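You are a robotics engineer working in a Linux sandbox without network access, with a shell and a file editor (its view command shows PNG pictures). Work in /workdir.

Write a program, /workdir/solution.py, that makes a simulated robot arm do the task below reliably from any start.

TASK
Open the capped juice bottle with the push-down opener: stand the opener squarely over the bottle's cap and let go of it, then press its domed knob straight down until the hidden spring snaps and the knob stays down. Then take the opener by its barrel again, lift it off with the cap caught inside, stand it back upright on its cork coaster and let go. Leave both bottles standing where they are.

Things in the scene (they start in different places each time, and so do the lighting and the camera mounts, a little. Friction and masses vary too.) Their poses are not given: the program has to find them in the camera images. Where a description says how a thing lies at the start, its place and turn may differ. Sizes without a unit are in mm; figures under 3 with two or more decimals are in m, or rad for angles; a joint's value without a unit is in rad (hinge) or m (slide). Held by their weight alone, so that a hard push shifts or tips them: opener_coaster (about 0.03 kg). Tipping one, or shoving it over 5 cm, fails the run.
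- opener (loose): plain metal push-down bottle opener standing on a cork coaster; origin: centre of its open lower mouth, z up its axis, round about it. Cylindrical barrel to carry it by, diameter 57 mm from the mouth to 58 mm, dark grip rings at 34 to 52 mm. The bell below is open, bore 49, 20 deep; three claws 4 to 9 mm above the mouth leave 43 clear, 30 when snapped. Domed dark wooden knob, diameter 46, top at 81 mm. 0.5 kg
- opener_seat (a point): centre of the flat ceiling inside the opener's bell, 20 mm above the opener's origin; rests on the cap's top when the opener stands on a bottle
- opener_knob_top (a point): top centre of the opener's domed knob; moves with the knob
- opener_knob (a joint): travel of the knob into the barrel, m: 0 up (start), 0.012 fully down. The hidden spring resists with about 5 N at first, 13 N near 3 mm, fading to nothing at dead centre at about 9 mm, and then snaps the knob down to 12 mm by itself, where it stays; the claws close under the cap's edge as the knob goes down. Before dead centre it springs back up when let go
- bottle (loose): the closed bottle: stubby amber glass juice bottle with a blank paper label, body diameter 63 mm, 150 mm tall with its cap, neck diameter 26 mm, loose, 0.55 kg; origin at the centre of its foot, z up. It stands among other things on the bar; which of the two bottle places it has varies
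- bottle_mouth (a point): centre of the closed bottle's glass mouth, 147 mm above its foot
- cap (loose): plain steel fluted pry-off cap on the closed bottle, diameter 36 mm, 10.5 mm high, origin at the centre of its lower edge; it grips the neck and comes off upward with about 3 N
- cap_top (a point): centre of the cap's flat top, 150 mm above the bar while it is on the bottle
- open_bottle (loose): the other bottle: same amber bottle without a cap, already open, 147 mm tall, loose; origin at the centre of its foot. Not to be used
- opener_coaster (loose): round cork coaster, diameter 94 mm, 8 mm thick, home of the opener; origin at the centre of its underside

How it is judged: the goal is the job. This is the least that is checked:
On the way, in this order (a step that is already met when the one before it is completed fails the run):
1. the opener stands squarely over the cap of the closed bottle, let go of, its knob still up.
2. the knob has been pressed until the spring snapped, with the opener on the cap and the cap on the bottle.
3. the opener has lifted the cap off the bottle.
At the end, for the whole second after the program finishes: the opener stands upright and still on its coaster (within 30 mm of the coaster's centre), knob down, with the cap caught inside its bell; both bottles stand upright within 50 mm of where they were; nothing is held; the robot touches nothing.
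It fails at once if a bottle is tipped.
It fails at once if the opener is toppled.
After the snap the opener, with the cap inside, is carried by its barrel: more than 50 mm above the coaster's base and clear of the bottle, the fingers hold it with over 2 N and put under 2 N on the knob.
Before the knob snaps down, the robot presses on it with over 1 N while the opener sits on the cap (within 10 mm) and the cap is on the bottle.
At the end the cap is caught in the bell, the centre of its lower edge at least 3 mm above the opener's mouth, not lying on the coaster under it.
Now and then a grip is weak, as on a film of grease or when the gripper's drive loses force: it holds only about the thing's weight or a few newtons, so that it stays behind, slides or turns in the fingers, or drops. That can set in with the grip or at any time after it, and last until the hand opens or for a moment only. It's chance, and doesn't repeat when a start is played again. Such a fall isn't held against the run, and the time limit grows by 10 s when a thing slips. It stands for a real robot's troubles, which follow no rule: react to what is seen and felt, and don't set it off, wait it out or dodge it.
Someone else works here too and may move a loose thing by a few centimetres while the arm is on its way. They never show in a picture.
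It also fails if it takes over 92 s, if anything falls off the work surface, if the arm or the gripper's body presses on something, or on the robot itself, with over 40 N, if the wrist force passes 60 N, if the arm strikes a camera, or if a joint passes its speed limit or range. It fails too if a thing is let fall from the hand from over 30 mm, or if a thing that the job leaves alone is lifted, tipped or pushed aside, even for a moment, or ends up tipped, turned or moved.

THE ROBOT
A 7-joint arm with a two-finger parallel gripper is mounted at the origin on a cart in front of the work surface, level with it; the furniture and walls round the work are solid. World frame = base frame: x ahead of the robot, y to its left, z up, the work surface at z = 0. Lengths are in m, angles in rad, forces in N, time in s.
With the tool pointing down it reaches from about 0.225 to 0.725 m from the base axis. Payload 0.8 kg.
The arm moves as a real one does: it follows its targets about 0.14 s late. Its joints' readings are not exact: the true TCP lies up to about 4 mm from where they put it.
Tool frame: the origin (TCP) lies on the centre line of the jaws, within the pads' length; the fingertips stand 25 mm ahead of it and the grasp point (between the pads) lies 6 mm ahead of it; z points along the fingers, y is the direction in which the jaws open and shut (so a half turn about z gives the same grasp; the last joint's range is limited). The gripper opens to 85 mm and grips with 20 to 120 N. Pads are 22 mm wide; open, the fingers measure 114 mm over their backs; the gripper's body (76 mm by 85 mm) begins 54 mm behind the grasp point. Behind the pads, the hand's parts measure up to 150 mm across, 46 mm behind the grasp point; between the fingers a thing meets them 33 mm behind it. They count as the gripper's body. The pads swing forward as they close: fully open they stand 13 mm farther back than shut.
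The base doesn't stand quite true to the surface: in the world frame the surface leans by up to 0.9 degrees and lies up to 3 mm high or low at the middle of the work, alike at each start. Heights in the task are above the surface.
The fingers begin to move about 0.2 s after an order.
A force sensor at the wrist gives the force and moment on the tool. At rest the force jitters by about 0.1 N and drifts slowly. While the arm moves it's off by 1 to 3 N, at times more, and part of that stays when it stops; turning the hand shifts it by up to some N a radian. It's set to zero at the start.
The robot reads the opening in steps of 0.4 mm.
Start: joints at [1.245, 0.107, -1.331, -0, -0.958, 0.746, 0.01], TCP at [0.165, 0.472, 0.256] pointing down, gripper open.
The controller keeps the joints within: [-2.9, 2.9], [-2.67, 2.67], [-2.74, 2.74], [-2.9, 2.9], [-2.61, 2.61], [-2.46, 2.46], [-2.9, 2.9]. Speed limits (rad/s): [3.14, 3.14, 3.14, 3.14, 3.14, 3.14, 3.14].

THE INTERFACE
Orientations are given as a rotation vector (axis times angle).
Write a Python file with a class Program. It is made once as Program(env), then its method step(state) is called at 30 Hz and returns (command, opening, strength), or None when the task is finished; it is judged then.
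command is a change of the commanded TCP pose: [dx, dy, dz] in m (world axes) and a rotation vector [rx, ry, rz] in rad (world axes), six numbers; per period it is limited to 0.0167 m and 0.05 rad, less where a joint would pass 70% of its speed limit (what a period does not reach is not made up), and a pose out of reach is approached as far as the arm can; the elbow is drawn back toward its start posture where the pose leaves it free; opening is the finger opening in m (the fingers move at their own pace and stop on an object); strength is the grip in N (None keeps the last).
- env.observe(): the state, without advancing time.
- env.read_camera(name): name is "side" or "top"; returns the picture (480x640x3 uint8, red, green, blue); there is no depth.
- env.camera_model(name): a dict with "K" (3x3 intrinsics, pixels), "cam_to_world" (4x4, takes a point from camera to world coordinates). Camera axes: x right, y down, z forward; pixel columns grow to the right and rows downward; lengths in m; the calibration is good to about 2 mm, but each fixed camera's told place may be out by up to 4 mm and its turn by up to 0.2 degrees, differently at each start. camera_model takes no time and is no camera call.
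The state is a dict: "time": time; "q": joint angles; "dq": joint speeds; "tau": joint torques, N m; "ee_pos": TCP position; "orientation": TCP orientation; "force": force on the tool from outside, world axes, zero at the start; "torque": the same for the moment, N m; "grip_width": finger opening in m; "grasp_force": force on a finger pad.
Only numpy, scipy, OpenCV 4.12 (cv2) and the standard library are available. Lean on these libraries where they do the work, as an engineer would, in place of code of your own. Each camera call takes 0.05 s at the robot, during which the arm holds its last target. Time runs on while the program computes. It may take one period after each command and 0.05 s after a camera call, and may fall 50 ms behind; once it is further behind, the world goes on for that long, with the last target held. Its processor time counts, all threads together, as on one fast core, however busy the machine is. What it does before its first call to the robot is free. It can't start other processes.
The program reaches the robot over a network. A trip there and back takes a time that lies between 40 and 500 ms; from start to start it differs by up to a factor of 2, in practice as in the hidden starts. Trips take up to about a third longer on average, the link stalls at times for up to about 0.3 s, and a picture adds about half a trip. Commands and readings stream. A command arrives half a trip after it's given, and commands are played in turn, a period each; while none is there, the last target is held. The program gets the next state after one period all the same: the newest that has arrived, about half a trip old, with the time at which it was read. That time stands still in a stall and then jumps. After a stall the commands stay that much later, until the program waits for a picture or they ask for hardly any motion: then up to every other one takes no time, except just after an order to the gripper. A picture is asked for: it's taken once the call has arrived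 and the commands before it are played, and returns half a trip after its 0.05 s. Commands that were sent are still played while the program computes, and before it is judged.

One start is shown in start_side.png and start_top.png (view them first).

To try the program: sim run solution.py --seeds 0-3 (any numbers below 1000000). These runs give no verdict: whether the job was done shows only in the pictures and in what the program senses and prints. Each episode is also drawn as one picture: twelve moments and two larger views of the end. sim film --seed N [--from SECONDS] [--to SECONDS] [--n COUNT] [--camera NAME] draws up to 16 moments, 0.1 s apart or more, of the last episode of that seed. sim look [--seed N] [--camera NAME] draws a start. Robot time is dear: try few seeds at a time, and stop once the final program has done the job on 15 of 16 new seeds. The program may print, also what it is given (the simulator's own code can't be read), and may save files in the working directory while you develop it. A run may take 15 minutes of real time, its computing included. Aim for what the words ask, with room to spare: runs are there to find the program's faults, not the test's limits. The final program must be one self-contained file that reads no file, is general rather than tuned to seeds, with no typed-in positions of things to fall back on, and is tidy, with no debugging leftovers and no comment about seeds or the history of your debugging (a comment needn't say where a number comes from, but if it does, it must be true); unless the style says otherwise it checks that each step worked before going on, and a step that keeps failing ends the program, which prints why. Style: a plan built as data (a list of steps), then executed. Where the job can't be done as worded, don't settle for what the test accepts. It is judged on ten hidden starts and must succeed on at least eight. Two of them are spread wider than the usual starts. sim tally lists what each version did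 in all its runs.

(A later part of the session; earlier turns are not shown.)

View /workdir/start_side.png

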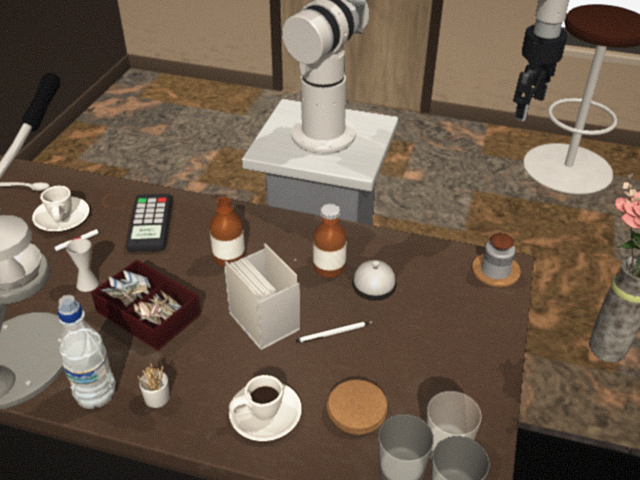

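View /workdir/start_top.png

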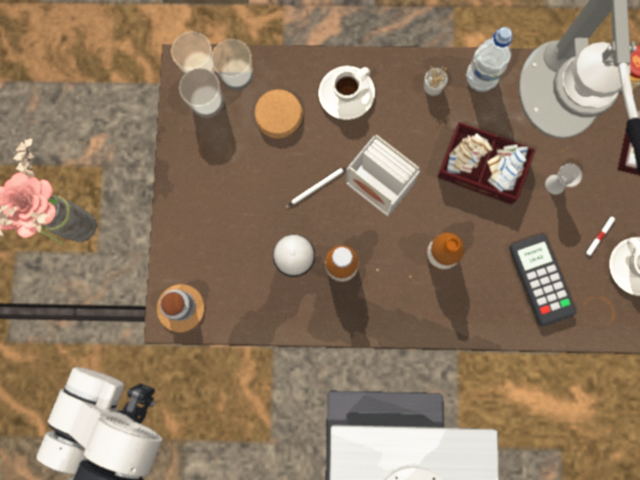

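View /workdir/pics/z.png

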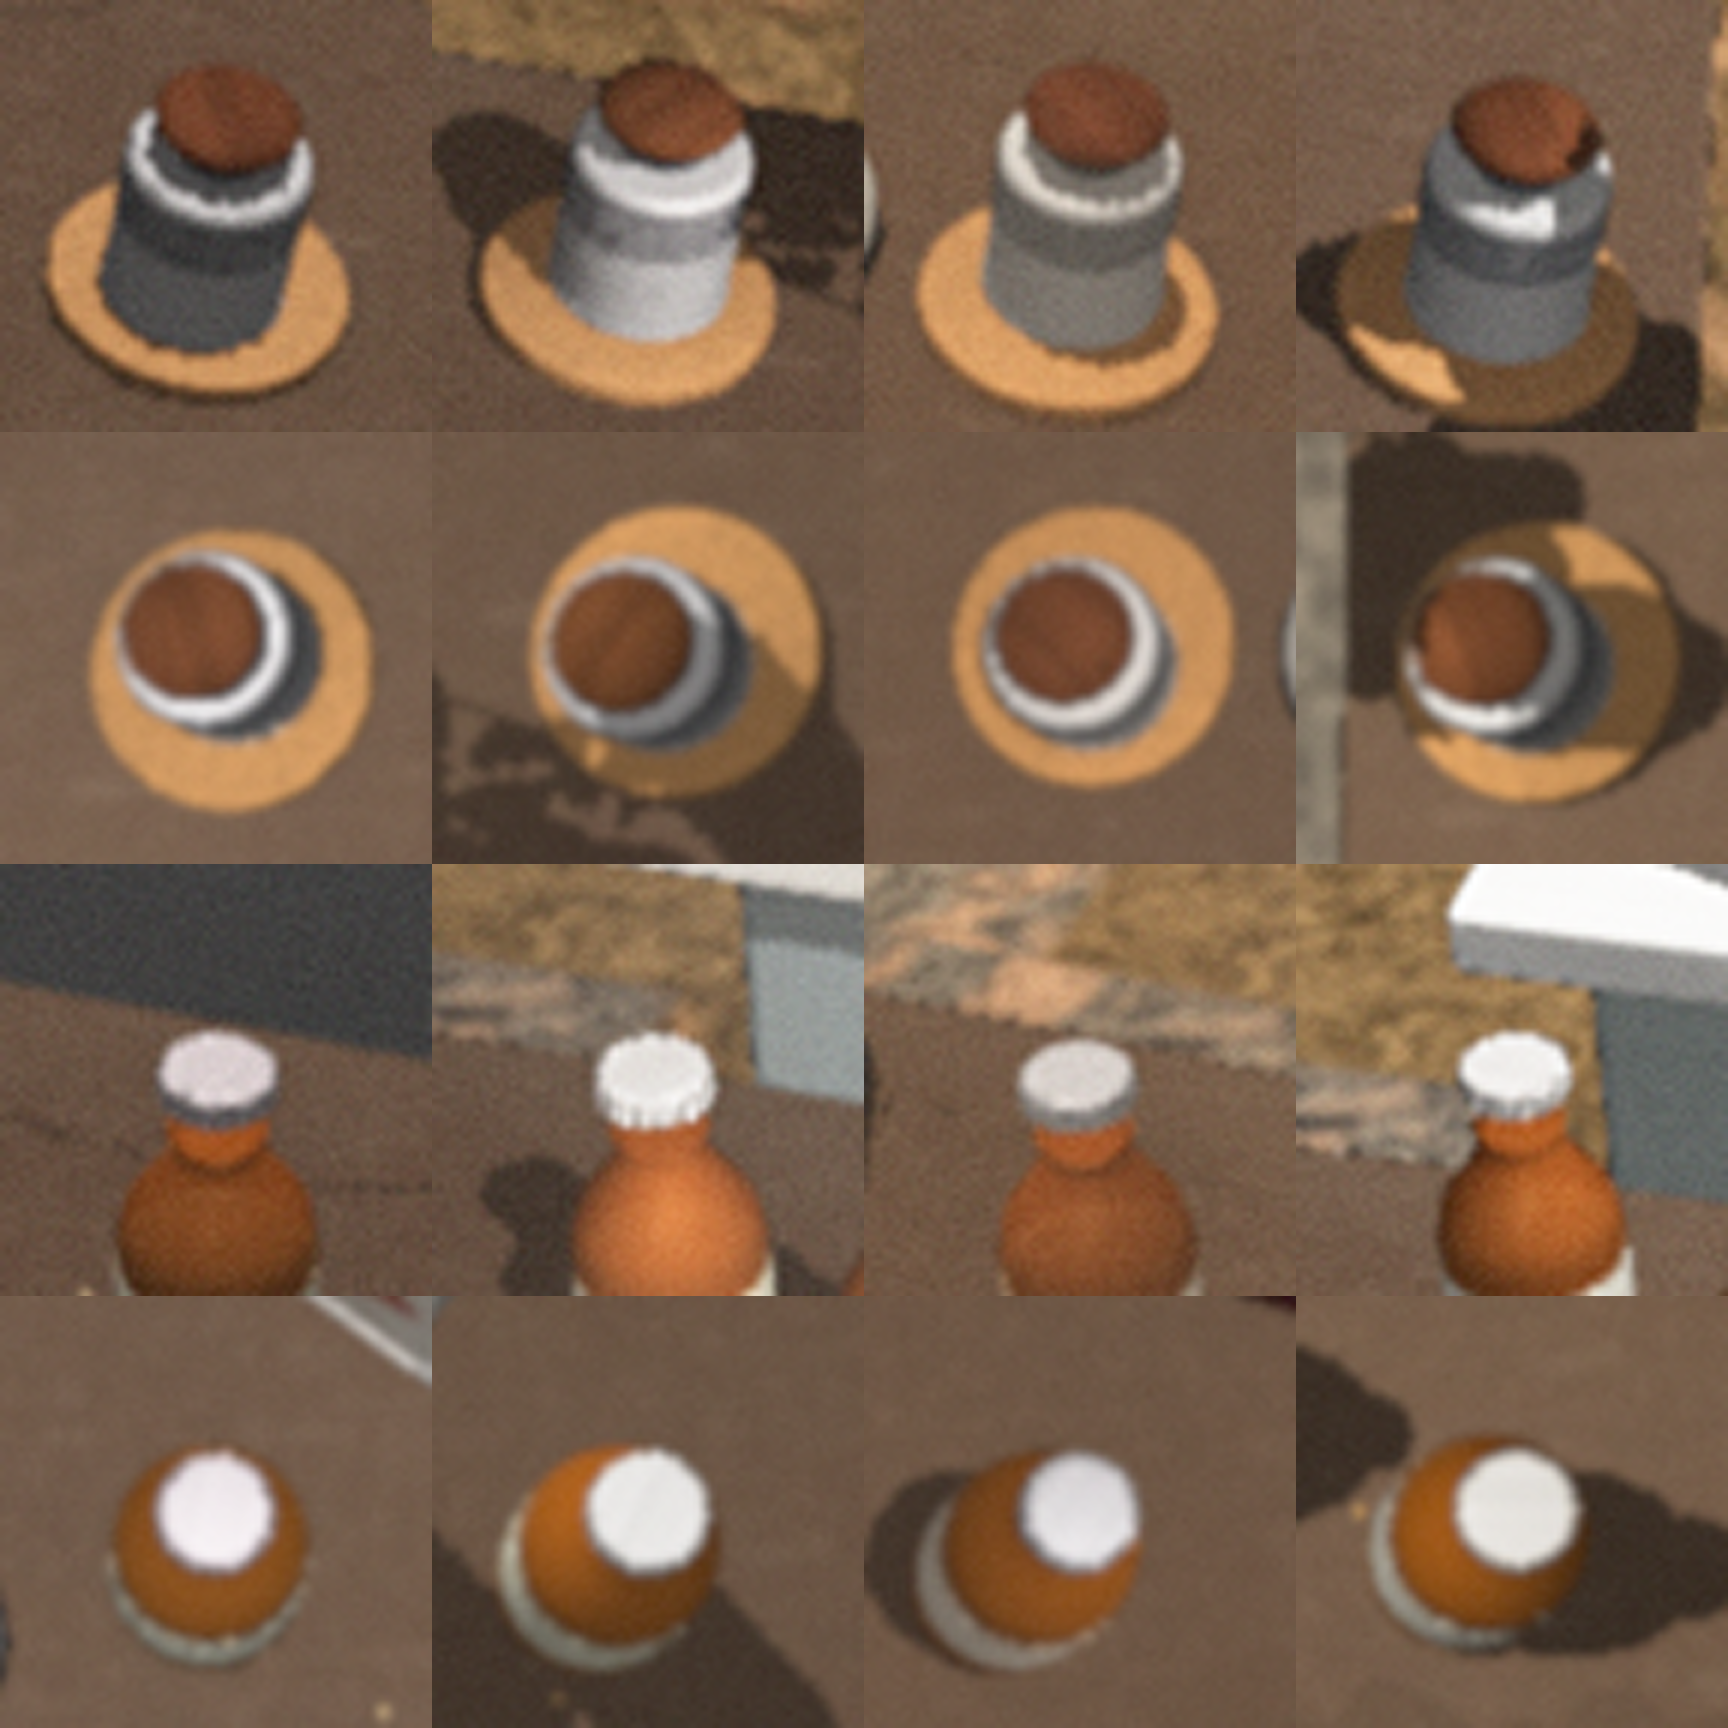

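```bash
cd /workdir; cat > vis0.py <<'E'
import numpy as np, cv2
from scipy.optimize import least_squares
from scipy.ndimage import map_coordinates
TURN=np.linspace(0,2*np.pi,48,endpoint=False)
def ellipsoid(r,zc,c):
    a=np.linspace(-1.4,1.4,11); return list(zip(r*np.cos(a),zc+c*np.sin(a)))
def opener(zc=.072,c=.009,top=.058,down=0): return [('metal',[(.0285,0),(.0285,top)]),('wood',ellipsoid(.023,zc-down,c))]
BOTTLE=[('amber',[(.0315,.08),(.0315,.095),(.027,.108),(.013,.125)]),('amber',[(.013,.12),(.013,.14)]),('metal',[(.018,.1395),(.0165,.150)])]
COASTER=[('cork',[(.047,0),(.047,.008)])]
class View:
    def __init__(s,img,m):
        s.K=np.array(m['K']); T=np.array(m['cam_to_world']); s.R=T[:3,:3]; s.c=T[:3,3]; s.img=img
        f=img.astype(np.float32); s.f=f
        g=cv2.GaussianBlur(f,(0,0),1.0)+4
        s.a=np.log(g[...,0]/g[...,1]); s.b=np.log(g[...,1]/g[...,2])
    def project(s,p):
        q=(np.asarray(p)-s.c)@s.R@s.K.T; return q[...,:2]/q[...,2:]
    def ray(s,uv):
        d=s.R@np.linalg.solve(s.K,[uv[0],uv[1],1]); return d/np.linalg.norm(d)
    def at(s,uv,z):
        d=s.ray(uv); return s.c+d*(z-s.c[2])/d[2]
    def outline(s,rings,p):
        r,z=np.array(rings).T
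        P=np.stack([np.outer(r,np.cos(TURN)),np.outer(r,np.sin(TURN)),np.outer(z,np.ones_like(TURN))],-1).reshape(-1,3)+p
        return cv2.convexHull(s.project(P).astype(np.float32))[:,0]
E
cat > ov.py <<'E'
import pickle,glob
from vis0 import *
np.set_printoptions(precision=3,suppress=True,linewidth=200)
fs=sorted(glob.glob('data/s*.pkl'))
D=[pickle.load(open(f,'rb')) for f in fs]
so=[(350,128),(833,152),(1176,183),(1725,118),(338,413),(754,385),(1264,390),(1742,381)]
rows=[]
for i in range(8):
    x,y=so[i]; x=x%460+130; y=y%250+150
    v=View(D[i]['side'],D[i]['side_m'])
    f=v.f[y-32:y+32,x-32:x+32]
    W=f[...,0]-f[...,2]
    ims=[W*2+30, v.a[y-32:y+32,x-32:x+32]*300+30, v.b[y-32:y+32,x-32:x+32]*300+30]
    rows.append(np.vstack([cv2.resize(np.clip(m,0,255).astype(np.uint8),None,fx=4,fy=4,interpolation=cv2.INTER_CUBIC) for m in ims]))
    print(i,'grey',v.a[y+8,x],v.b[y+8,x],'wood',v.a[y-17,x],v.b[y-17,x],'cork',v.a[y+25,x],v.b[y+25,x],'table',v.a[y+35,x-30],v.b[y+35,x-30])
cv2.imwrite('pics/z.png',np.hstack(rows))
sc=[(181,64),(631,61),(996,76),(1488,58),(133,306),(534,304),(1080,286),(1494,290)]
tc=[(246,93),(715,105),(1253,59),(1701,118),(310,363),(807,340),(1207,384),(1709,380)]
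for i in range(8):
  for L,n,o,dy in ((sc,'side',(130,150),25),(tc,'top',(100,130),15)):
    x,y=L[i]; x=x%460+o[0]; y=y%250+o[1]
    v=View(D[i][n],D[i][n+'_m']); print(i,n,np.array([v.a[y,x],v.b[y,x],v.a[y+dy,x-2],v.b[y+dy,x-2]]),v.f[y,x],v.at((x,y),.15))
E
python3 ov.py
```

View /workdir/pics/z.png

```text
0 grey 0.01907002 0.0077383737 wood 0.5248915 0.36909738 cork 0.31230402 0.4203086 table 0.24351157 0.2067454
1 grey 0.06268211 0.04282747 wood 0.48718405 0.3944604 cork 0.24330093 0.39383852 table 0.22981425 0.21536179
2 grey 0.035242993 -0.05865984 wood 0.5065421 0.41872087 cork 0.25606263 0.28513202 table 0.23818621 0.19429709
3 grey 0.026503976 0.010169242 wood 0.49498942 0.40994185 cork 0.29781008 0.41194794 table 0.24900092 0.2043517
4 grey 0.04288331 0.049199436 wood 0.5370346 0.3787906 cork 0.31302258 0.38699993 table 0.2675635 0.23847598
5 grey 0.046614964 0.07451419 wood 0.5133183 0.35737902 cork 0.3211207 0.44098595 table 0.252242 0.24319923
6 grey 0.04830999 0.005715694 wood 0.5526514 0.38856366 cork 0.26800942 0.4099623 table 0.2588235 0.20899913
7 grey 0.011409512 -0.014607505 wood 0.5223191 0.40011376 cork 0.25294307 0.25752255 table 0.23651639 0.19614342
0 side [ 0.054 -0.003  0.542  0.65 ] [221. 209. 210.] [0.506 0.134 0.15 ]
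0 top [ 0.024 -0.012  0.503  0.872] [242. 237. 239.] [0.497 0.126 0.15 ]
1 side [0.003 0.016 0.553 0.633] [239. 238. 233.] [0.477 0.091 0.15 ]
1 top [0.    0.022 0.56  1.006] [230. 230. 225.] [0.471 0.089 0.15 ]
2 side [ 0.025 -0.021  0.6    0.732] [237. 232. 237.] [ 0.572 -0.032  0.15 ]
2 top [ 0.004 -0.005  0.496  0.649] [236. 235. 236.] [ 0.561 -0.042  0.15 ]
3 side [0.013 0.016 0.529 0.595] [228. 226. 221.] [ 0.494 -0.004  0.15 ]
3 top [0.005 0.009 0.506 0.837] [230. 229. 227.] [ 0.473 -0.005  0.15 ]
4 side [ 0.048 -0.01   0.558  0.609] [223. 212. 215.] [0.494 0.004 0.15 ]
4 top [ 0.024 -0.017  0.529  0.93 ] [235. 229. 234.] [0.479 0.004 0.15 ]
5 side [0.033 0.027 0.533 0.57 ] [215. 211. 202.] [ 0.509 -0.073  0.15 ]
5 top [ 0.014 -0.009  0.543  0.917] [225. 222. 224.] [ 0.5  -0.08  0.15]
6 side [0.004 0.009 0.495 0.583] [242. 240. 239.] [0.44  0.066 0.15 ]
6 top [-0.005  0.013  0.516  0.993] [236. 237. 234.] [0.432 0.066 0.15 ]
7 side [0.009 0.008 0.577 0.736] [243. 241. 239.] [ 0.451 -0.014  0.15 ]
7 top [0.013 0.022 0.535 1.038] [230. 228. 223.] [ 0.425 -0.022  0.15 ]
```

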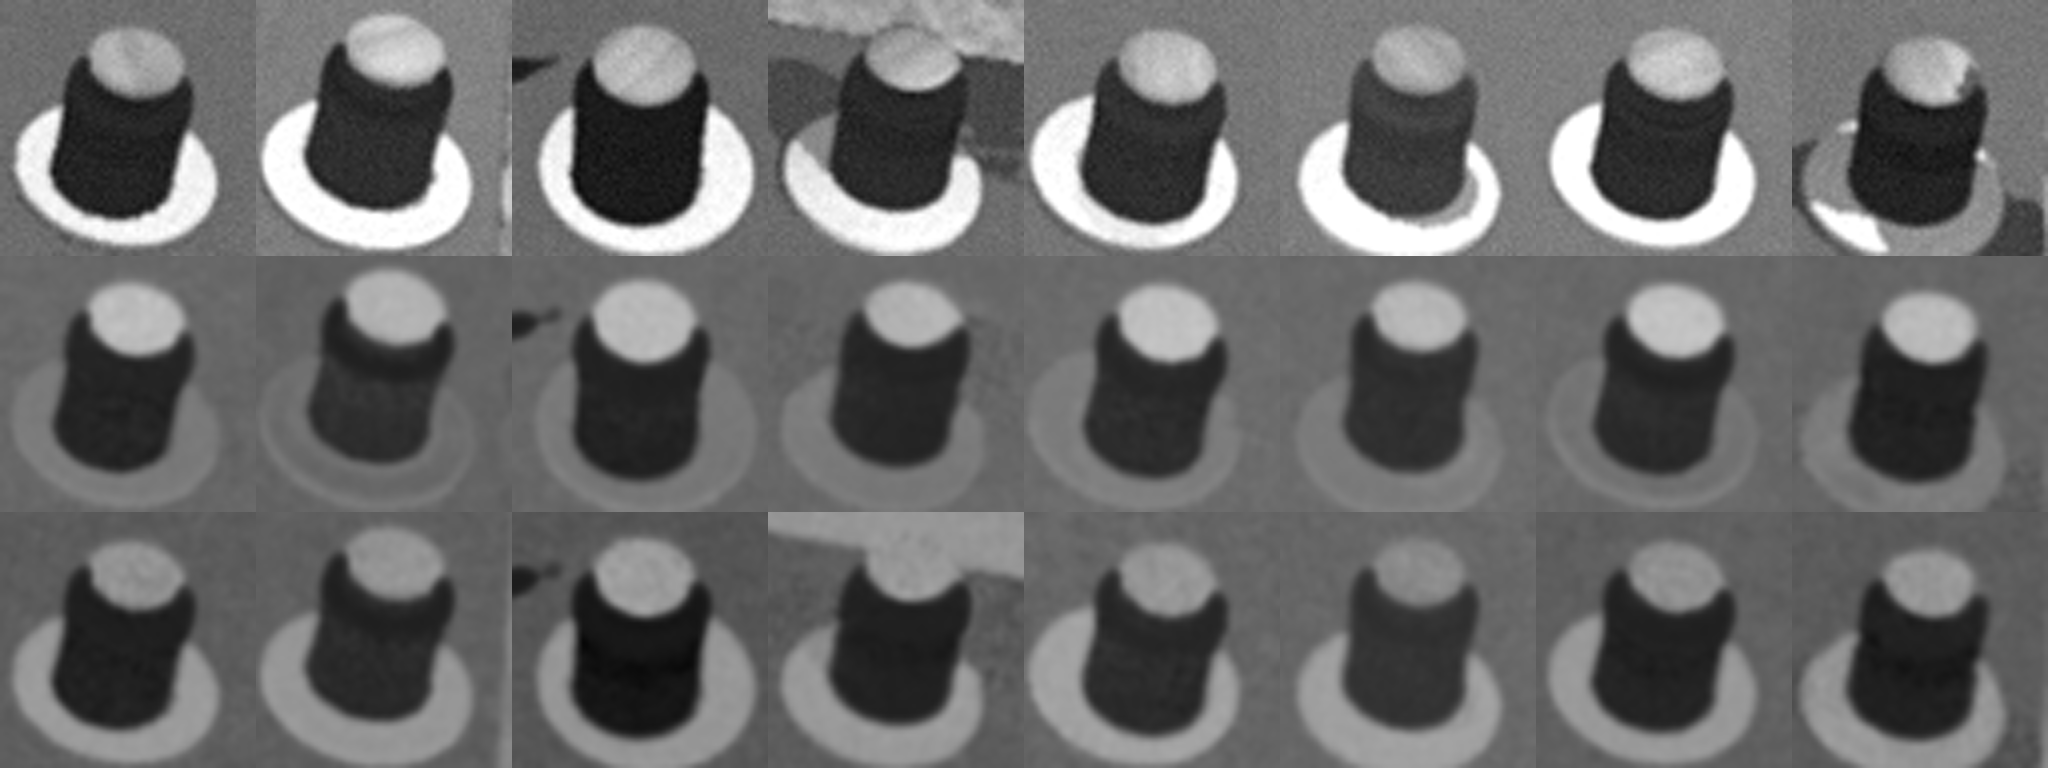

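```bash
cd /workdir; cat > vis1.py <<'E'
import numpy as np, cv2
from scipy.optimize import least_squares
from scipy.ndimage import map_coordinates
cv2.setNumThreads(1)
TURN=np.linspace(0,2*np.pi,36,endpoint=False)
def dome(r,zc,c):
    a=np.linspace(-1.2,1.4,9); return list(zip(r*np.cos(a),zc+c*np.sin(a)))
def opener(zc=.072,c=.009,top=.058,down=0): return [('metal',[(.0285,0),(.0285,top)]),('wood',dome(.023,zc-down,c))]
def bottle(z0=.095,r1=.026,z1=.110,z2=.125,rc=.0165): return [('amber',[(.0315,-.15+.080),(.0315,-.15+z0),(r1,-.15+z1),(.013,-.15+z2)]),('amber',[(.013,-.03),(.013,-.01)]),('metal',[(.018,-.0105),(rc,0)])]
COASTER=[('cork',[(.047,-.008),(.047,0)])]
HUES={'metal':((-.12,.13),(-.14,.13)),'wood':((.40,.75),(.25,.55)),'amber':((.40,.8),(.48,2.)),'cork':((.22,.40),(.33,.60))}
class View:
    def __init__(s,img,m):
        s.K=np.array(m['K']); T=np.array(m['cam_to_world']); s.R=T[:3,:3]; s.c=T[:3,3]; s.img=img
        f=img.astype(np.float32); s.f=f
        g=cv2.log(cv2.GaussianBlur(f,(0,0),0.8)+4)
        s.h=(g[...,0]-g[...,1],g[...,1]-g[...,2])
        s.W=cv2.GaussianBlur(f[...,0]-f[...,2],(0,0),.7)
        s.maps={}
    def like(s,m):
        if m not in s.maps:
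            p=1
            for h,(lo,hi) in zip(s.h,HUES[m]): p=p*np.clip(np.minimum(h-lo,hi-h)/.06+.5,0,1)
            s.maps[m]=p
        return s.maps[m]
    def project(s,p):
        q=(np.asarray(p)-s.c)@s.R@s.K.T; return q[...,:2]/q[...,2:]
    def ray(s,uv):
        d=s.R@np.linalg.solve(s.K,[uv[0],uv[1],1]); return d/np.linalg.norm(d)
    def at(s,uv,z):
        d=s.ray(uv); return s.c+d*(z-s.c[2])/d[2]
    def outline(s,rings,p):
        r,z=np.array(rings).T
        P=np.stack([np.outer(r,np.cos(TURN)),np.outer(r,np.sin(TURN)),np.outer(z,np.ones_like(TURN))],-1).reshape(-1,3)+p
        return cv2.convexHull(s.project(P).astype(np.float32))[:,0]
    def search(s,model,p,reach):
        H=[s.outline(r,p) for _,r in model]
        allp=np.vstack(H); lo=np.floor(allp.min(0)).astype(int)-4; hi=np.ceil(allp.max(0)).astype(int)+5
        lab=np.zeros((hi-lo)[::-1],np.uint8); mats=sorted({m for m,_ in model})
        for (m,_),h in zip(model,H): cv2.fillConvexPoly(lab,np.round((h-lo)*16).astype(np.int32),mats.index(m)+1,shift=4)
        n=int(reach*s.K[0,0]/np.linalg.norm(p-s.c))
        a=np.maximum(lo-n,0); b=np.minimum(hi+n,(640,480))
        if (b-a<hi-lo).any(): return 0,p
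        sc=1
        for i,m in enumerate(mats):
            k=(lab==i+1).astype(np.uint8)
            halo=cv2.dilate(k,np.ones((7,7),np.uint8))-cv2.dilate(k,np.ones((3,3),np.uint8))
            t=k/k.sum()-.5*halo/halo.sum()
            sc=sc*np.maximum(cv2.matchTemplate(s.like(m)[a[1]:b[1],a[0]:b[0]],t.astype(np.float32),cv2.TM_CCORR),0)
        _,best,_,loc=cv2.minMaxLoc(sc)
        return best**(1/len(mats)),s.at(s.project(p)+a+loc-lo,p[2])
    def edges(s,model,p):
        H=[s.outline(r,p) for _,r in model]
        def mat(q):
            for (m,_),h in zip(model[::-1],H[::-1]):
                if cv2.pointPolygonTest(h,(float(q[0]),float(q[1])),False)>0: return m
        P=[];N=[]
        for h in H:
            c=np.vstack([h,h[:1]]); L=np.r_[0,np.cumsum(np.linalg.norm(np.diff(c,axis=0),axis=1))]
            t=np.arange(0,L[-1],1.5)
            f=lambda t:np.stack([np.interp(t%L[-1],L,c[:,i]) for i in (0,1)],1)
            q=f(t); d=f(t+1)-f(t-1); n=np.c_[d[:,1],-d[:,0]]/np.linalg.norm(d,axis=1)[:,None]
            for qi,ni in zip(q,n):
                i1,o1,i2,o2=[mat(qi+k*ni) for k in (-.3,.3,-2,2)]
                if i1!=i2 or o1!=o2 or i1==o1: continue
                if i1=='metal': P.append(qi);N.append(ni)
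                elif o1=='metal' or o1 is None: P.append(qi);N.append(-ni)
        return np.array(P),np.array(N)
    def refine(s,model,p):
        for reach in (3,1.75):
            P,N=s.edges(model,p)
            t=np.arange(-reach-.75,reach+.76,.25)
            S=P[:,None]+t[None,:,None]*N[:,None]
            prof=map_coordinates(s.W,[S[...,1],S[...,0]],order=1,mode='nearest')
            g=prof[:,6:]-prof[:,:-6]; t=t[3:-3]
            k=g.argmax(1); top=g.max(1); ok=(k>0)&(k<len(t)-1)&(top>5)
            w=np.maximum(g-.7*top[:,None],0); off=(w*t).sum(1)/np.maximum(w.sum(1),1e-6)
            wt=np.minimum(top[ok]/20,1)
            r=least_squares(lambda d:wt*(N[ok]@d-off[ok]),[0,0],loss='cauchy',f_scale=.3)
            p=s.at(s.project(p)+r.x,p[2])
        res=N[ok]@r.x-off[ok]
        s.dbg=(P[ok]+off[ok,None]*N[ok],res)
        return p,(abs(res)<.7).sum()/len(P),np.median(abs(res))
def find(v,model,z):
    return sorted((v.search(model,np.array([x,y,z]),.08) for x in np.arange(.26,.76,.12) for y in np.arange(-.54,.7,.12)),key=lambda r:-r[0])
def tri(vs,ps):
    A=0;b=0
    for v,p in zip(vs,ps):
        d=(p-v.c)/np.linalg.norm(p-v.c); M=np.eye(3)-np.outer(d,d); A=A+M;b=b+M@v.c
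    return np.linalg.solve(A,b)
E
cat > t1.py <<'E'
import pickle,glob,time
from vis1 import *
np.set_printoptions(precision=1,suppress=True,linewidth=200)
D=[pickle.load(open(f,'rb')) for f in sorted(glob.glob('data/s*.pkl'))]
tiles=[];out=[]
for i,d in enumerate(D):
    vs=[View(d[n],d[n+'_m']) for n in ('top','side')]; row=[]; o=[]
    for name,model,z in (('op',opener(),.008),('cap',bottle(),.15)):
        ps=[];txt=''
        for v in vs:
            t0=time.time();c=find(v,model,z); t1=time.time()
            sec=max([s for s,p in c if np.linalg.norm(p-c[0][1])>.04])
            sc,p=v.search(model,c[0][1],.02)
            p,q,m=v.refine(model,p); ps.append(p); txt+=f' | {sc:.2f}/{sec:.2f} q{q:.2f} m{m:.2f} {t1-t0:.2f} {time.time()-t1:.2f}'
            u=np.round(v.project(p+[0,0,.04 if name=='op' else -.02])).astype(int)-28
            im=cv2.resize(v.img[u[1]:u[1]+56,u[0]:u[0]+56,::-1],None,fx=8,fy=8,interpolation=cv2.INTER_CUBIC)
            for _,r in model: cv2.polylines(im,[np.round((v.outline(r,p)-u+.5)*8-.5).astype(np.int32)],True,(0,255,0),1)
            for e in v.dbg[0]: cv2.circle(im,tuple(np.round((e-u+.5)*8-.5).astype(int)),2,(255,0,0),-1)
            row.append(im)
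        print(i,name,ps[0]*1e3,(ps[1]-ps[0])*1e3,'z',round((tri(vs,ps)[2]-z)*1e3,1),txt); o.append(ps)
    tiles.append(np.hstack(row)); out.append(o)
cv2.imwrite('pics/z.png',np.vstack([tiles[i] for i in (0,3,5,7)]))
pickle.dump(out,open('data/fit.pk','wb'))
E
python3 t1.py
```

View /workdir/pics/z.png

```text
0 op [467.9 442.3   8. ] [1.6 3.6 0. ] z -2.1  | 0.69/0.28 q0.76 m0.32 0.17 0.05 | 0.83/0.51 q0.77 m0.15 0.21 0.04
0 cap [498.3 126.1 150. ] [0.  5.6 0. ] z -0.9  | 0.68/0.42 q0.54 m0.42 0.21 0.04 | 0.79/0.33 q0.37 m0.53 0.20 0.07
1 op [489.8 471.7   8. ] [-3.4 -1.2 -0. ] z 3.1  | 0.71/0.24 q0.78 m0.25 0.12 0.04 | 0.81/0.42 q0.74 m0.31 0.20 0.04
1 cap [472.   87.8 150. ] [-1.4  0.8  0. ] z 0.9  | 0.72/0.44 q0.52 m0.55 0.18 0.07 | 0.72/0.36 q0.21 m0.54 0.22 0.05
2 op [643.6 305.2   8. ] [1.6 5.4 0. ] z -2.4  | 0.67/0.12 q0.68 m0.33 0.12 0.04 | 0.83/0.33 q0.68 m0.29 0.18 0.04
2 cap [563.1 -42.7 150. ] [2.4 7.7 0. ] z -2.9  | 0.73/0.17 q0.64 m0.48 0.18 0.06 | 0.84/0.50 q0.41 m0.26 0.21 0.05
3 op [403.1 439.    8. ] [ 7.3 -2.2  0. ] z -5.6  | 0.68/0.30 q0.60 m0.23 0.19 0.04 | 0.82/0.51 q0.62 m0.20 0.19 0.04
3 cap [474.5  -5.2 150. ] [11.4 -1.1  0. ] z -8.0  | 0.77/0.41 q0.58 m0.45 0.22 0.05 | 0.80/0.42 q0.43 m0.27 0.20 0.05
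4 op [530.  413.4   8. ] [ 3.9 -2.8  0. ] z -2.9  | 0.71/0.25 q0.62 m0.21 0.15 0.04 | 0.83/0.49 q0.74 m0.26 0.19 0.05
4 cap [480.9   4.3 150. ] [ 8.2 -3.1  0. ] z -5.6  | 0.74/0.42 q0.50 m0.55 0.21 0.06 | 0.76/0.47 q0.41 m0.31 0.21 0.05
5 op [478.9 346.2   8. ] [-2.6  1.9 -0. ] z 1.8  | 0.65/0.38 q0.65 m0.36 0.13 0.05 | 0.81/0.44 q0.74 m0.25 0.22 0.04
5 cap [501.4 -79.9 150. ] [2.5 2.6 0. ] z -2.1  | 0.79/0.40 q0.67 m0.38 0.16 0.07 | 0.78/0.44 q0.47 m0.32 0.21 0.05
6 op [514.5 435.9   8. ] [-6.9 -1.8  0. ] z 6.1  | 0.72/0.24 q0.66 m0.25 0.20 0.04 | 0.82/0.47 q0.68 m0.35 0.21 0.04
6 cap [431.7  63.6 150. ] [ 1.7 -2.4  0. ] z -0.9  | 0.73/0.42 q0.48 m0.68 0.15 0.05 | 0.64/0.27 q0.26 m0.35 0.11 0.03
7 op [478.5 469.9   8. ] [ 4.  -0.3  0. ] z -3.3  | 0.72/0.23 q0.59 m0.53 0.08 0.02 | 0.82/0.47 q0.69 m0.30 0.11 0.03
7 cap [429.5 -23.7 150. ] [11.2  5.3  0. ] z -8.6  | 0.75/0.42 q0.50 m0.45 0.10 0.04 | 0.82/0.50 q0.45 m0.35 0.12 0.03
8 op [385.9 466.1   8. ] [-4.4 -4.1  0. ] z 4.4  | 0.66/0.25 q0.73 m0.20 0.07 0.02 | 0.78/0.38 q0.58 m0.38 0.12 0.03
8 cap [493.  19. 150.] [ 1.3 -2.5  0. ] z -0.6  | 0.76/0.41 q0.49 m0.41 0.09 0.04 | 0.81/0.31 q0.39 m0.36 0.11 0.03
9 op [440.6 414.4   8. ] [-10.5  -0.3  -0. ] z 8.6  | 0.69/0.09 q0.73 m0.37 0.12 0.02 | 0.85/0.38 q0.71 m0.31 0.13 0.03
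9 cap [468.3 105.3 150. ] [-9.2  1.2  0. ] z 6.3  | 0.64/0.13 q0.62 m0.45 0.13 0.03 | 0.71/0.33 q0.25 m0.37 0.11 0.02
10 op [362.2 316.4   8. ] [-0.2 -3.2  0. ] z 0.7  | 0.63/0.23 q0.54 m0.61 0.07 0.03 | 0.75/0.36 q0.77 m0.26 0.12 0.03
10 cap [474.3 -35.9 150. ] [-1.7 -4.  -0. ] z 1.6  | 0.79/0.41 q0.55 m0.41 0.12 0.04 | 0.80/0.41 q0.35 m0.47 0.12 0.04
11 op [429.4 404.9   8. ] [-1.3 -1.4  0. ] z 1.3  | 0.65/0.26 q0.62 m0.23 0.12 0.04 | 0.81/0.30 q0.72 m0.34 0.17 0.05
11 cap [440.4 120.8 150. ] [-10.8  -1.9   0. ] z 7.7  | 0.70/0.42 q0.46 m0.56 0.11 0.03 | 0.64/0.34 q0.28 m0.30 0.10 0.03
12 op [482.9 379.1   8. ] [-1.4 -0.   0. ] z 1.2  | 0.67/0.30 q0.66 m0.46 0.19 0.03 | 0.84/0.39 q0.72 m0.31 0.21 0.04
12 cap [ 462.1 -107.8  150. ] [1.4 2.6 0. ] z -1.2  | 0.58/0.11 q0.63 m0.36 0.20 0.06 | 0.83/0.32 q0.40 m0.26 0.19 0.05
13 op [451.7 440.4   8. ] [ 4.8 -9.   0. ] z -2.1  | 0.70/0.34 q0.67 m0.30 0.16 0.04 | 0.81/0.40 q0.74 m0.28 0.19 0.04
13 cap [432.7 104.  150. ] [ 7.6 -7.4  0. ] z -4.2  | 0.70/0.40 q0.56 m0.52 0.21 0.06 | 0.65/0.29 q0.21 m0.37 0.21 0.08
14 op [592.  390.1   8. ] [ 2.3 -4.5 -0. ] z -1.2  | 0.69/0.19 q0.58 m0.41 0.15 0.05 | 0.84/0.36 q0.63 m0.31 0.22 0.05
14 cap [488.    0.4 150. ] [ 4.1 -4.   0. ] z -2.4  | 0.76/0.40 q0.52 m0.64 0.22 0.06 | 0.83/0.31 q0.45 m0.49 0.14 0.05
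15 op [513.1 427.1   8. ] [-5.7  2.7  0. ] z 4.4  | 0.70/0.31 q0.62 m0.43 0.18 0.02 | 0.83/0.41 q0.74 m0.27 0.13 0.03
15 cap [456.6 -89.7 150. ] [1.  5.7 0. ] z -1.3  | 0.76/0.42 q0.59 m0.44 0.13 0.03 | 0.85/0.52 q0.49 m0.20 0.13 0.03
```

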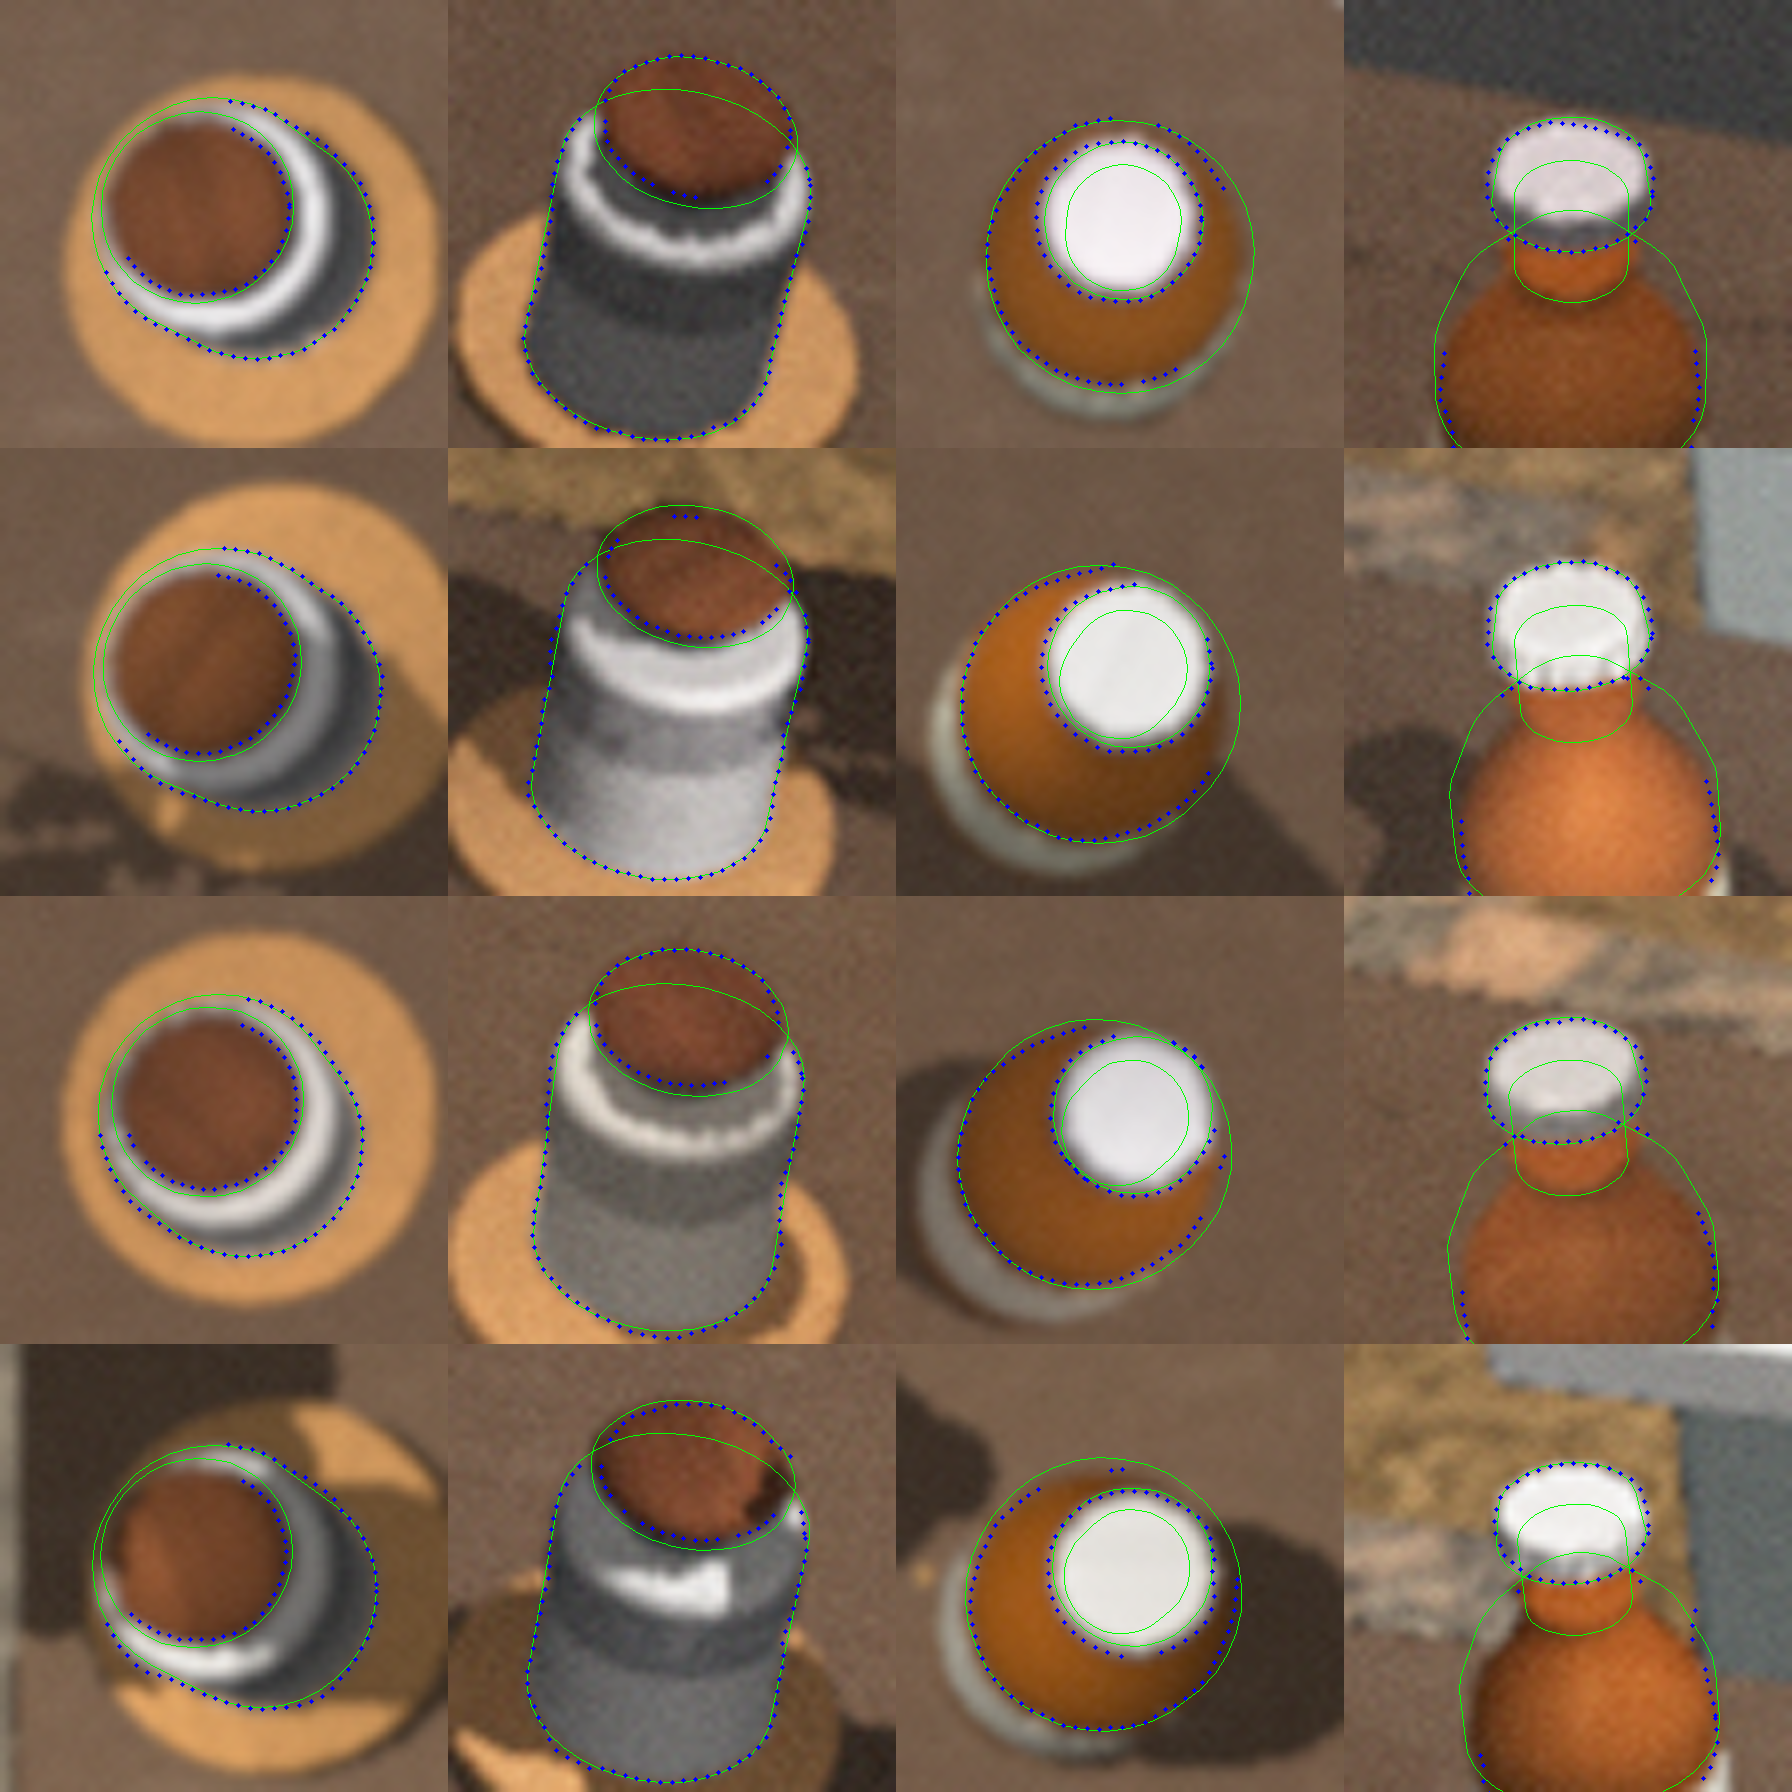

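```bash
cd /workdir; cat > vis2.py <<'E'
from vis1 import *
import vis1
def opener(zc=.074,c=.007,top=.058,rk=.022,rb=.0285,down=0): return [('metal',[(rb,0),(rb,top)],'cold'),('wood',dome(rk,zc-down,c),'warm')]
def bottle(rs=.018,zs=-.0105,zt=-.002,rt=.0165): return [('amber',[(.0305,-.068),(.030,-.058),(.023,-.042),(.013,-.029)],None),('amber',[(.013,-.03),(.013,-.01)],None),('metal',[(rs,zs),(rs,zt)],'cold'),('metal',[(rt,0)],'bright')]
COASTER=[('cork',[(.047,-.004),(.047,0)],'warm')]
class View(vis1.View):
    def __init__(s,img,m):
        super().__init__(img,m)
        s.cues={'cold':s.W,'warm':-s.W,'bright':-.4*cv2.GaussianBlur(s.f[...,2],(0,0),.7)}
    def search(s,model,p,r): return super().search([m[:2] for m in model],p,r)
    def measure(s,model,p,reach):
        H=[s.outline(r,p) for _,r,_ in model]
        out=[]
        for i,(h,(m,_,cue)) in enumerate(zip(H,model)):
            if not cue: continue
            c=np.vstack([h,h[:1]]); L=np.r_[0,np.cumsum(np.linalg.norm(np.diff(c,axis=0),axis=1))]
            t=np.arange(0,L[-1],1.5)
            f=lambda t:np.stack([np.interp(t%L[-1],L,c[:,i]) for i in (0,1)],1)
            P=f(t); d=f(t+1)-f(t-1); N=np.c_[d[:,1],-d[:,0]]/np.linalg.norm(d,axis=1)[:,None]
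            for h2,(m2,_,_) in zip(H[i+1:],model[i+1:]):
                if m2!=m:
                    k=np.array([cv2.pointPolygonTest(h2,tuple(q),True)<-2 for q in P.tolist()]); P,N=P[k],N[k]
            t=np.arange(-reach-.75,reach+.76,.25)
            S=P[:,None]+t[None,:,None]*N[:,None]
            prof=map_coordinates(s.cues[cue],[S[...,1],S[...,0]],order=1,mode='nearest')
            g=prof[:,6:]-prof[:,:-6]; t=t[3:-3]
            k=g.argmax(1); top=g.max(1); ok=(k>0)&(k<len(t)-1)&(top>5)
            w=np.maximum(g-.75*top[:,None],0); off=(w*t).sum(1)/np.maximum(w.sum(1),1e-6)
            out.append((P,N,off,ok*np.minimum(top/20,1),np.full(len(P),i)))
        return [np.concatenate(x) for x in zip(*out)]
    def refine(s,model,p):
        for reach in (3,2):
            P,N,off,wt,part=s.measure(model,p,reach)
            r=least_squares(lambda d:wt*(N@d-off),[0,0],loss='cauchy',f_scale=.3)
            p=s.at(s.project(p)+r.x,p[2])
        res=N@r.x-off; ok=wt>0
        s.dbg=(P[ok]+off[ok,None]*N[ok],res[ok],wt[ok],part[ok])
        return p,(abs(res[ok])<.7).sum()/len(P),np.median(abs(res[ok]))
E
cat > t2.py <<'E'
import pickle,glob,time
from vis2 import *
from scipy.optimize import minimize
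np.set_printoptions(precision=2,suppress=True,linewidth=200)
D=[pickle.load(open(f,'rb')) for f in sorted(glob.glob('data/s*.pkl'))]
F=pickle.load(open('data/fit.pk','rb'))
V=[[View(d[n],d[n+'_m']) for n in ('top','side')] for d in D]
for j,mk,x0 in ((0,opener,[74,7,58,22,28.5]),(1,bottle,[18,-10.5,-2,16.5])):
    x=np.array(x0,float)
    for it in range(4):
        E=[]
        for i in range(16):
            for k in range(2):
                v=V[i][k]; F[i][j][k]=v.refine(mk(*x/1e3),F[i][j][k])[0]; E.append((v,F[i][j][k],v.dbg))
        rows=[];rhs=[]
        for v,p,(Q,res,wt,part) in E:
            def dist(x,dp=0):
                m=mk(*x/1e3); H=[v.outline(r,p) for _,r,_ in m]
                return np.array([cv2.pointPolygonTest(H[a],tuple(q),True) for a,q in zip(part,(Q+dp).tolist())])
            d0=dist(x); w=wt/np.sqrt(1+(d0/.4)**2)
            J=np.stack([(dist(x+.3*e)-d0)/.3 for e in np.eye(len(x))],1)*w[:,None]
            T=np.stack([(dist(x,.1*e)-d0)/.1 for e in np.eye(2)],1)*w[:,None]
            Pm=np.eye(len(w))-T@np.linalg.pinv(T); rows.append(Pm@J); rhs.append(-Pm@(d0*w))
        A=np.vstack(rows);b=np.concatenate(rhs); x=x+np.linalg.solve(A.T@A+np.eye(len(x)),A.T@b); print(x,np.sqrt((b**2).mean()))
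R=np.array([[(f[j][1]-f[j][0])[:2]*1e3 for j in (0,1)] for f in F])
print(np.c_[R[:,0],R[:,1],R[:,1]-R[:,0]]); print(R.mean(0),R.std(0),(R[:,1]-R[:,0]).mean(0),(R[:,1]-R[:,0]).std(0))
E
python3 t2.py
```

```text
[73.54  7.68 57.37 21.28 28.49] 0.2150683612905814
[73.31  8.17 57.07 20.98 28.49] 0.19413495877656348
[73.2   8.41 56.96 20.85 28.48] 0.1887332617396466
[73.16  8.53 56.91 20.79 28.48] 0.18800497772454244
[18.25 -8.59 -0.9  17.31] 0.24488117909016308
[18.32 -8.09 -0.63 17.47] 0.16066308100812654
[18.34 -7.96 -0.52 17.51] 0.1491018279274327
[18.35 -7.93 -0.47 17.51] 0.14835238437190418
[[  1.65   4.54   3.11   4.71   1.46   0.18]
 [ -3.3   -0.46   1.53   0.04   4.83   0.5 ]
 [  2.41   5.73   6.19   8.18   3.78   2.45]
 [  7.69  -1.66  14.23  -1.66   6.54  -0.01]
 [  3.82  -2.71  11.96  -2.94   8.14  -0.22]
 [ -2.51   2.12   5.36   3.1    7.87   0.97]
 [ -6.03  -1.42   3.42  -0.53   9.44   0.89]
 [  4.45   0.46  15.53   5.45  11.09   4.99]
 [ -4.01  -3.63   3.77  -2.7    7.77   0.93]
 [-10.03   0.34  -5.48  -0.59   4.55  -0.93]
 [ -1.44  -2.34   2.1   -2.88   3.54  -0.54]
 [ -1.53  -0.79   4.3   -1.39   5.82  -0.6 ]
 [ -1.38   0.32   4.22   2.42   5.61   2.1 ]
 [  4.71  -8.35  10.25  -6.64   5.54   1.71]
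 [  2.94  -4.36   7.53  -3.62   4.59   0.74]
 [ -5.19   3.46   3.64   5.23   8.83   1.77]]
[[-0.48 -0.55]
 [ 5.73  0.38]] [[4.56 3.41]
 [5.08 3.92]] [6.21 0.93] [2.42 1.42]
```

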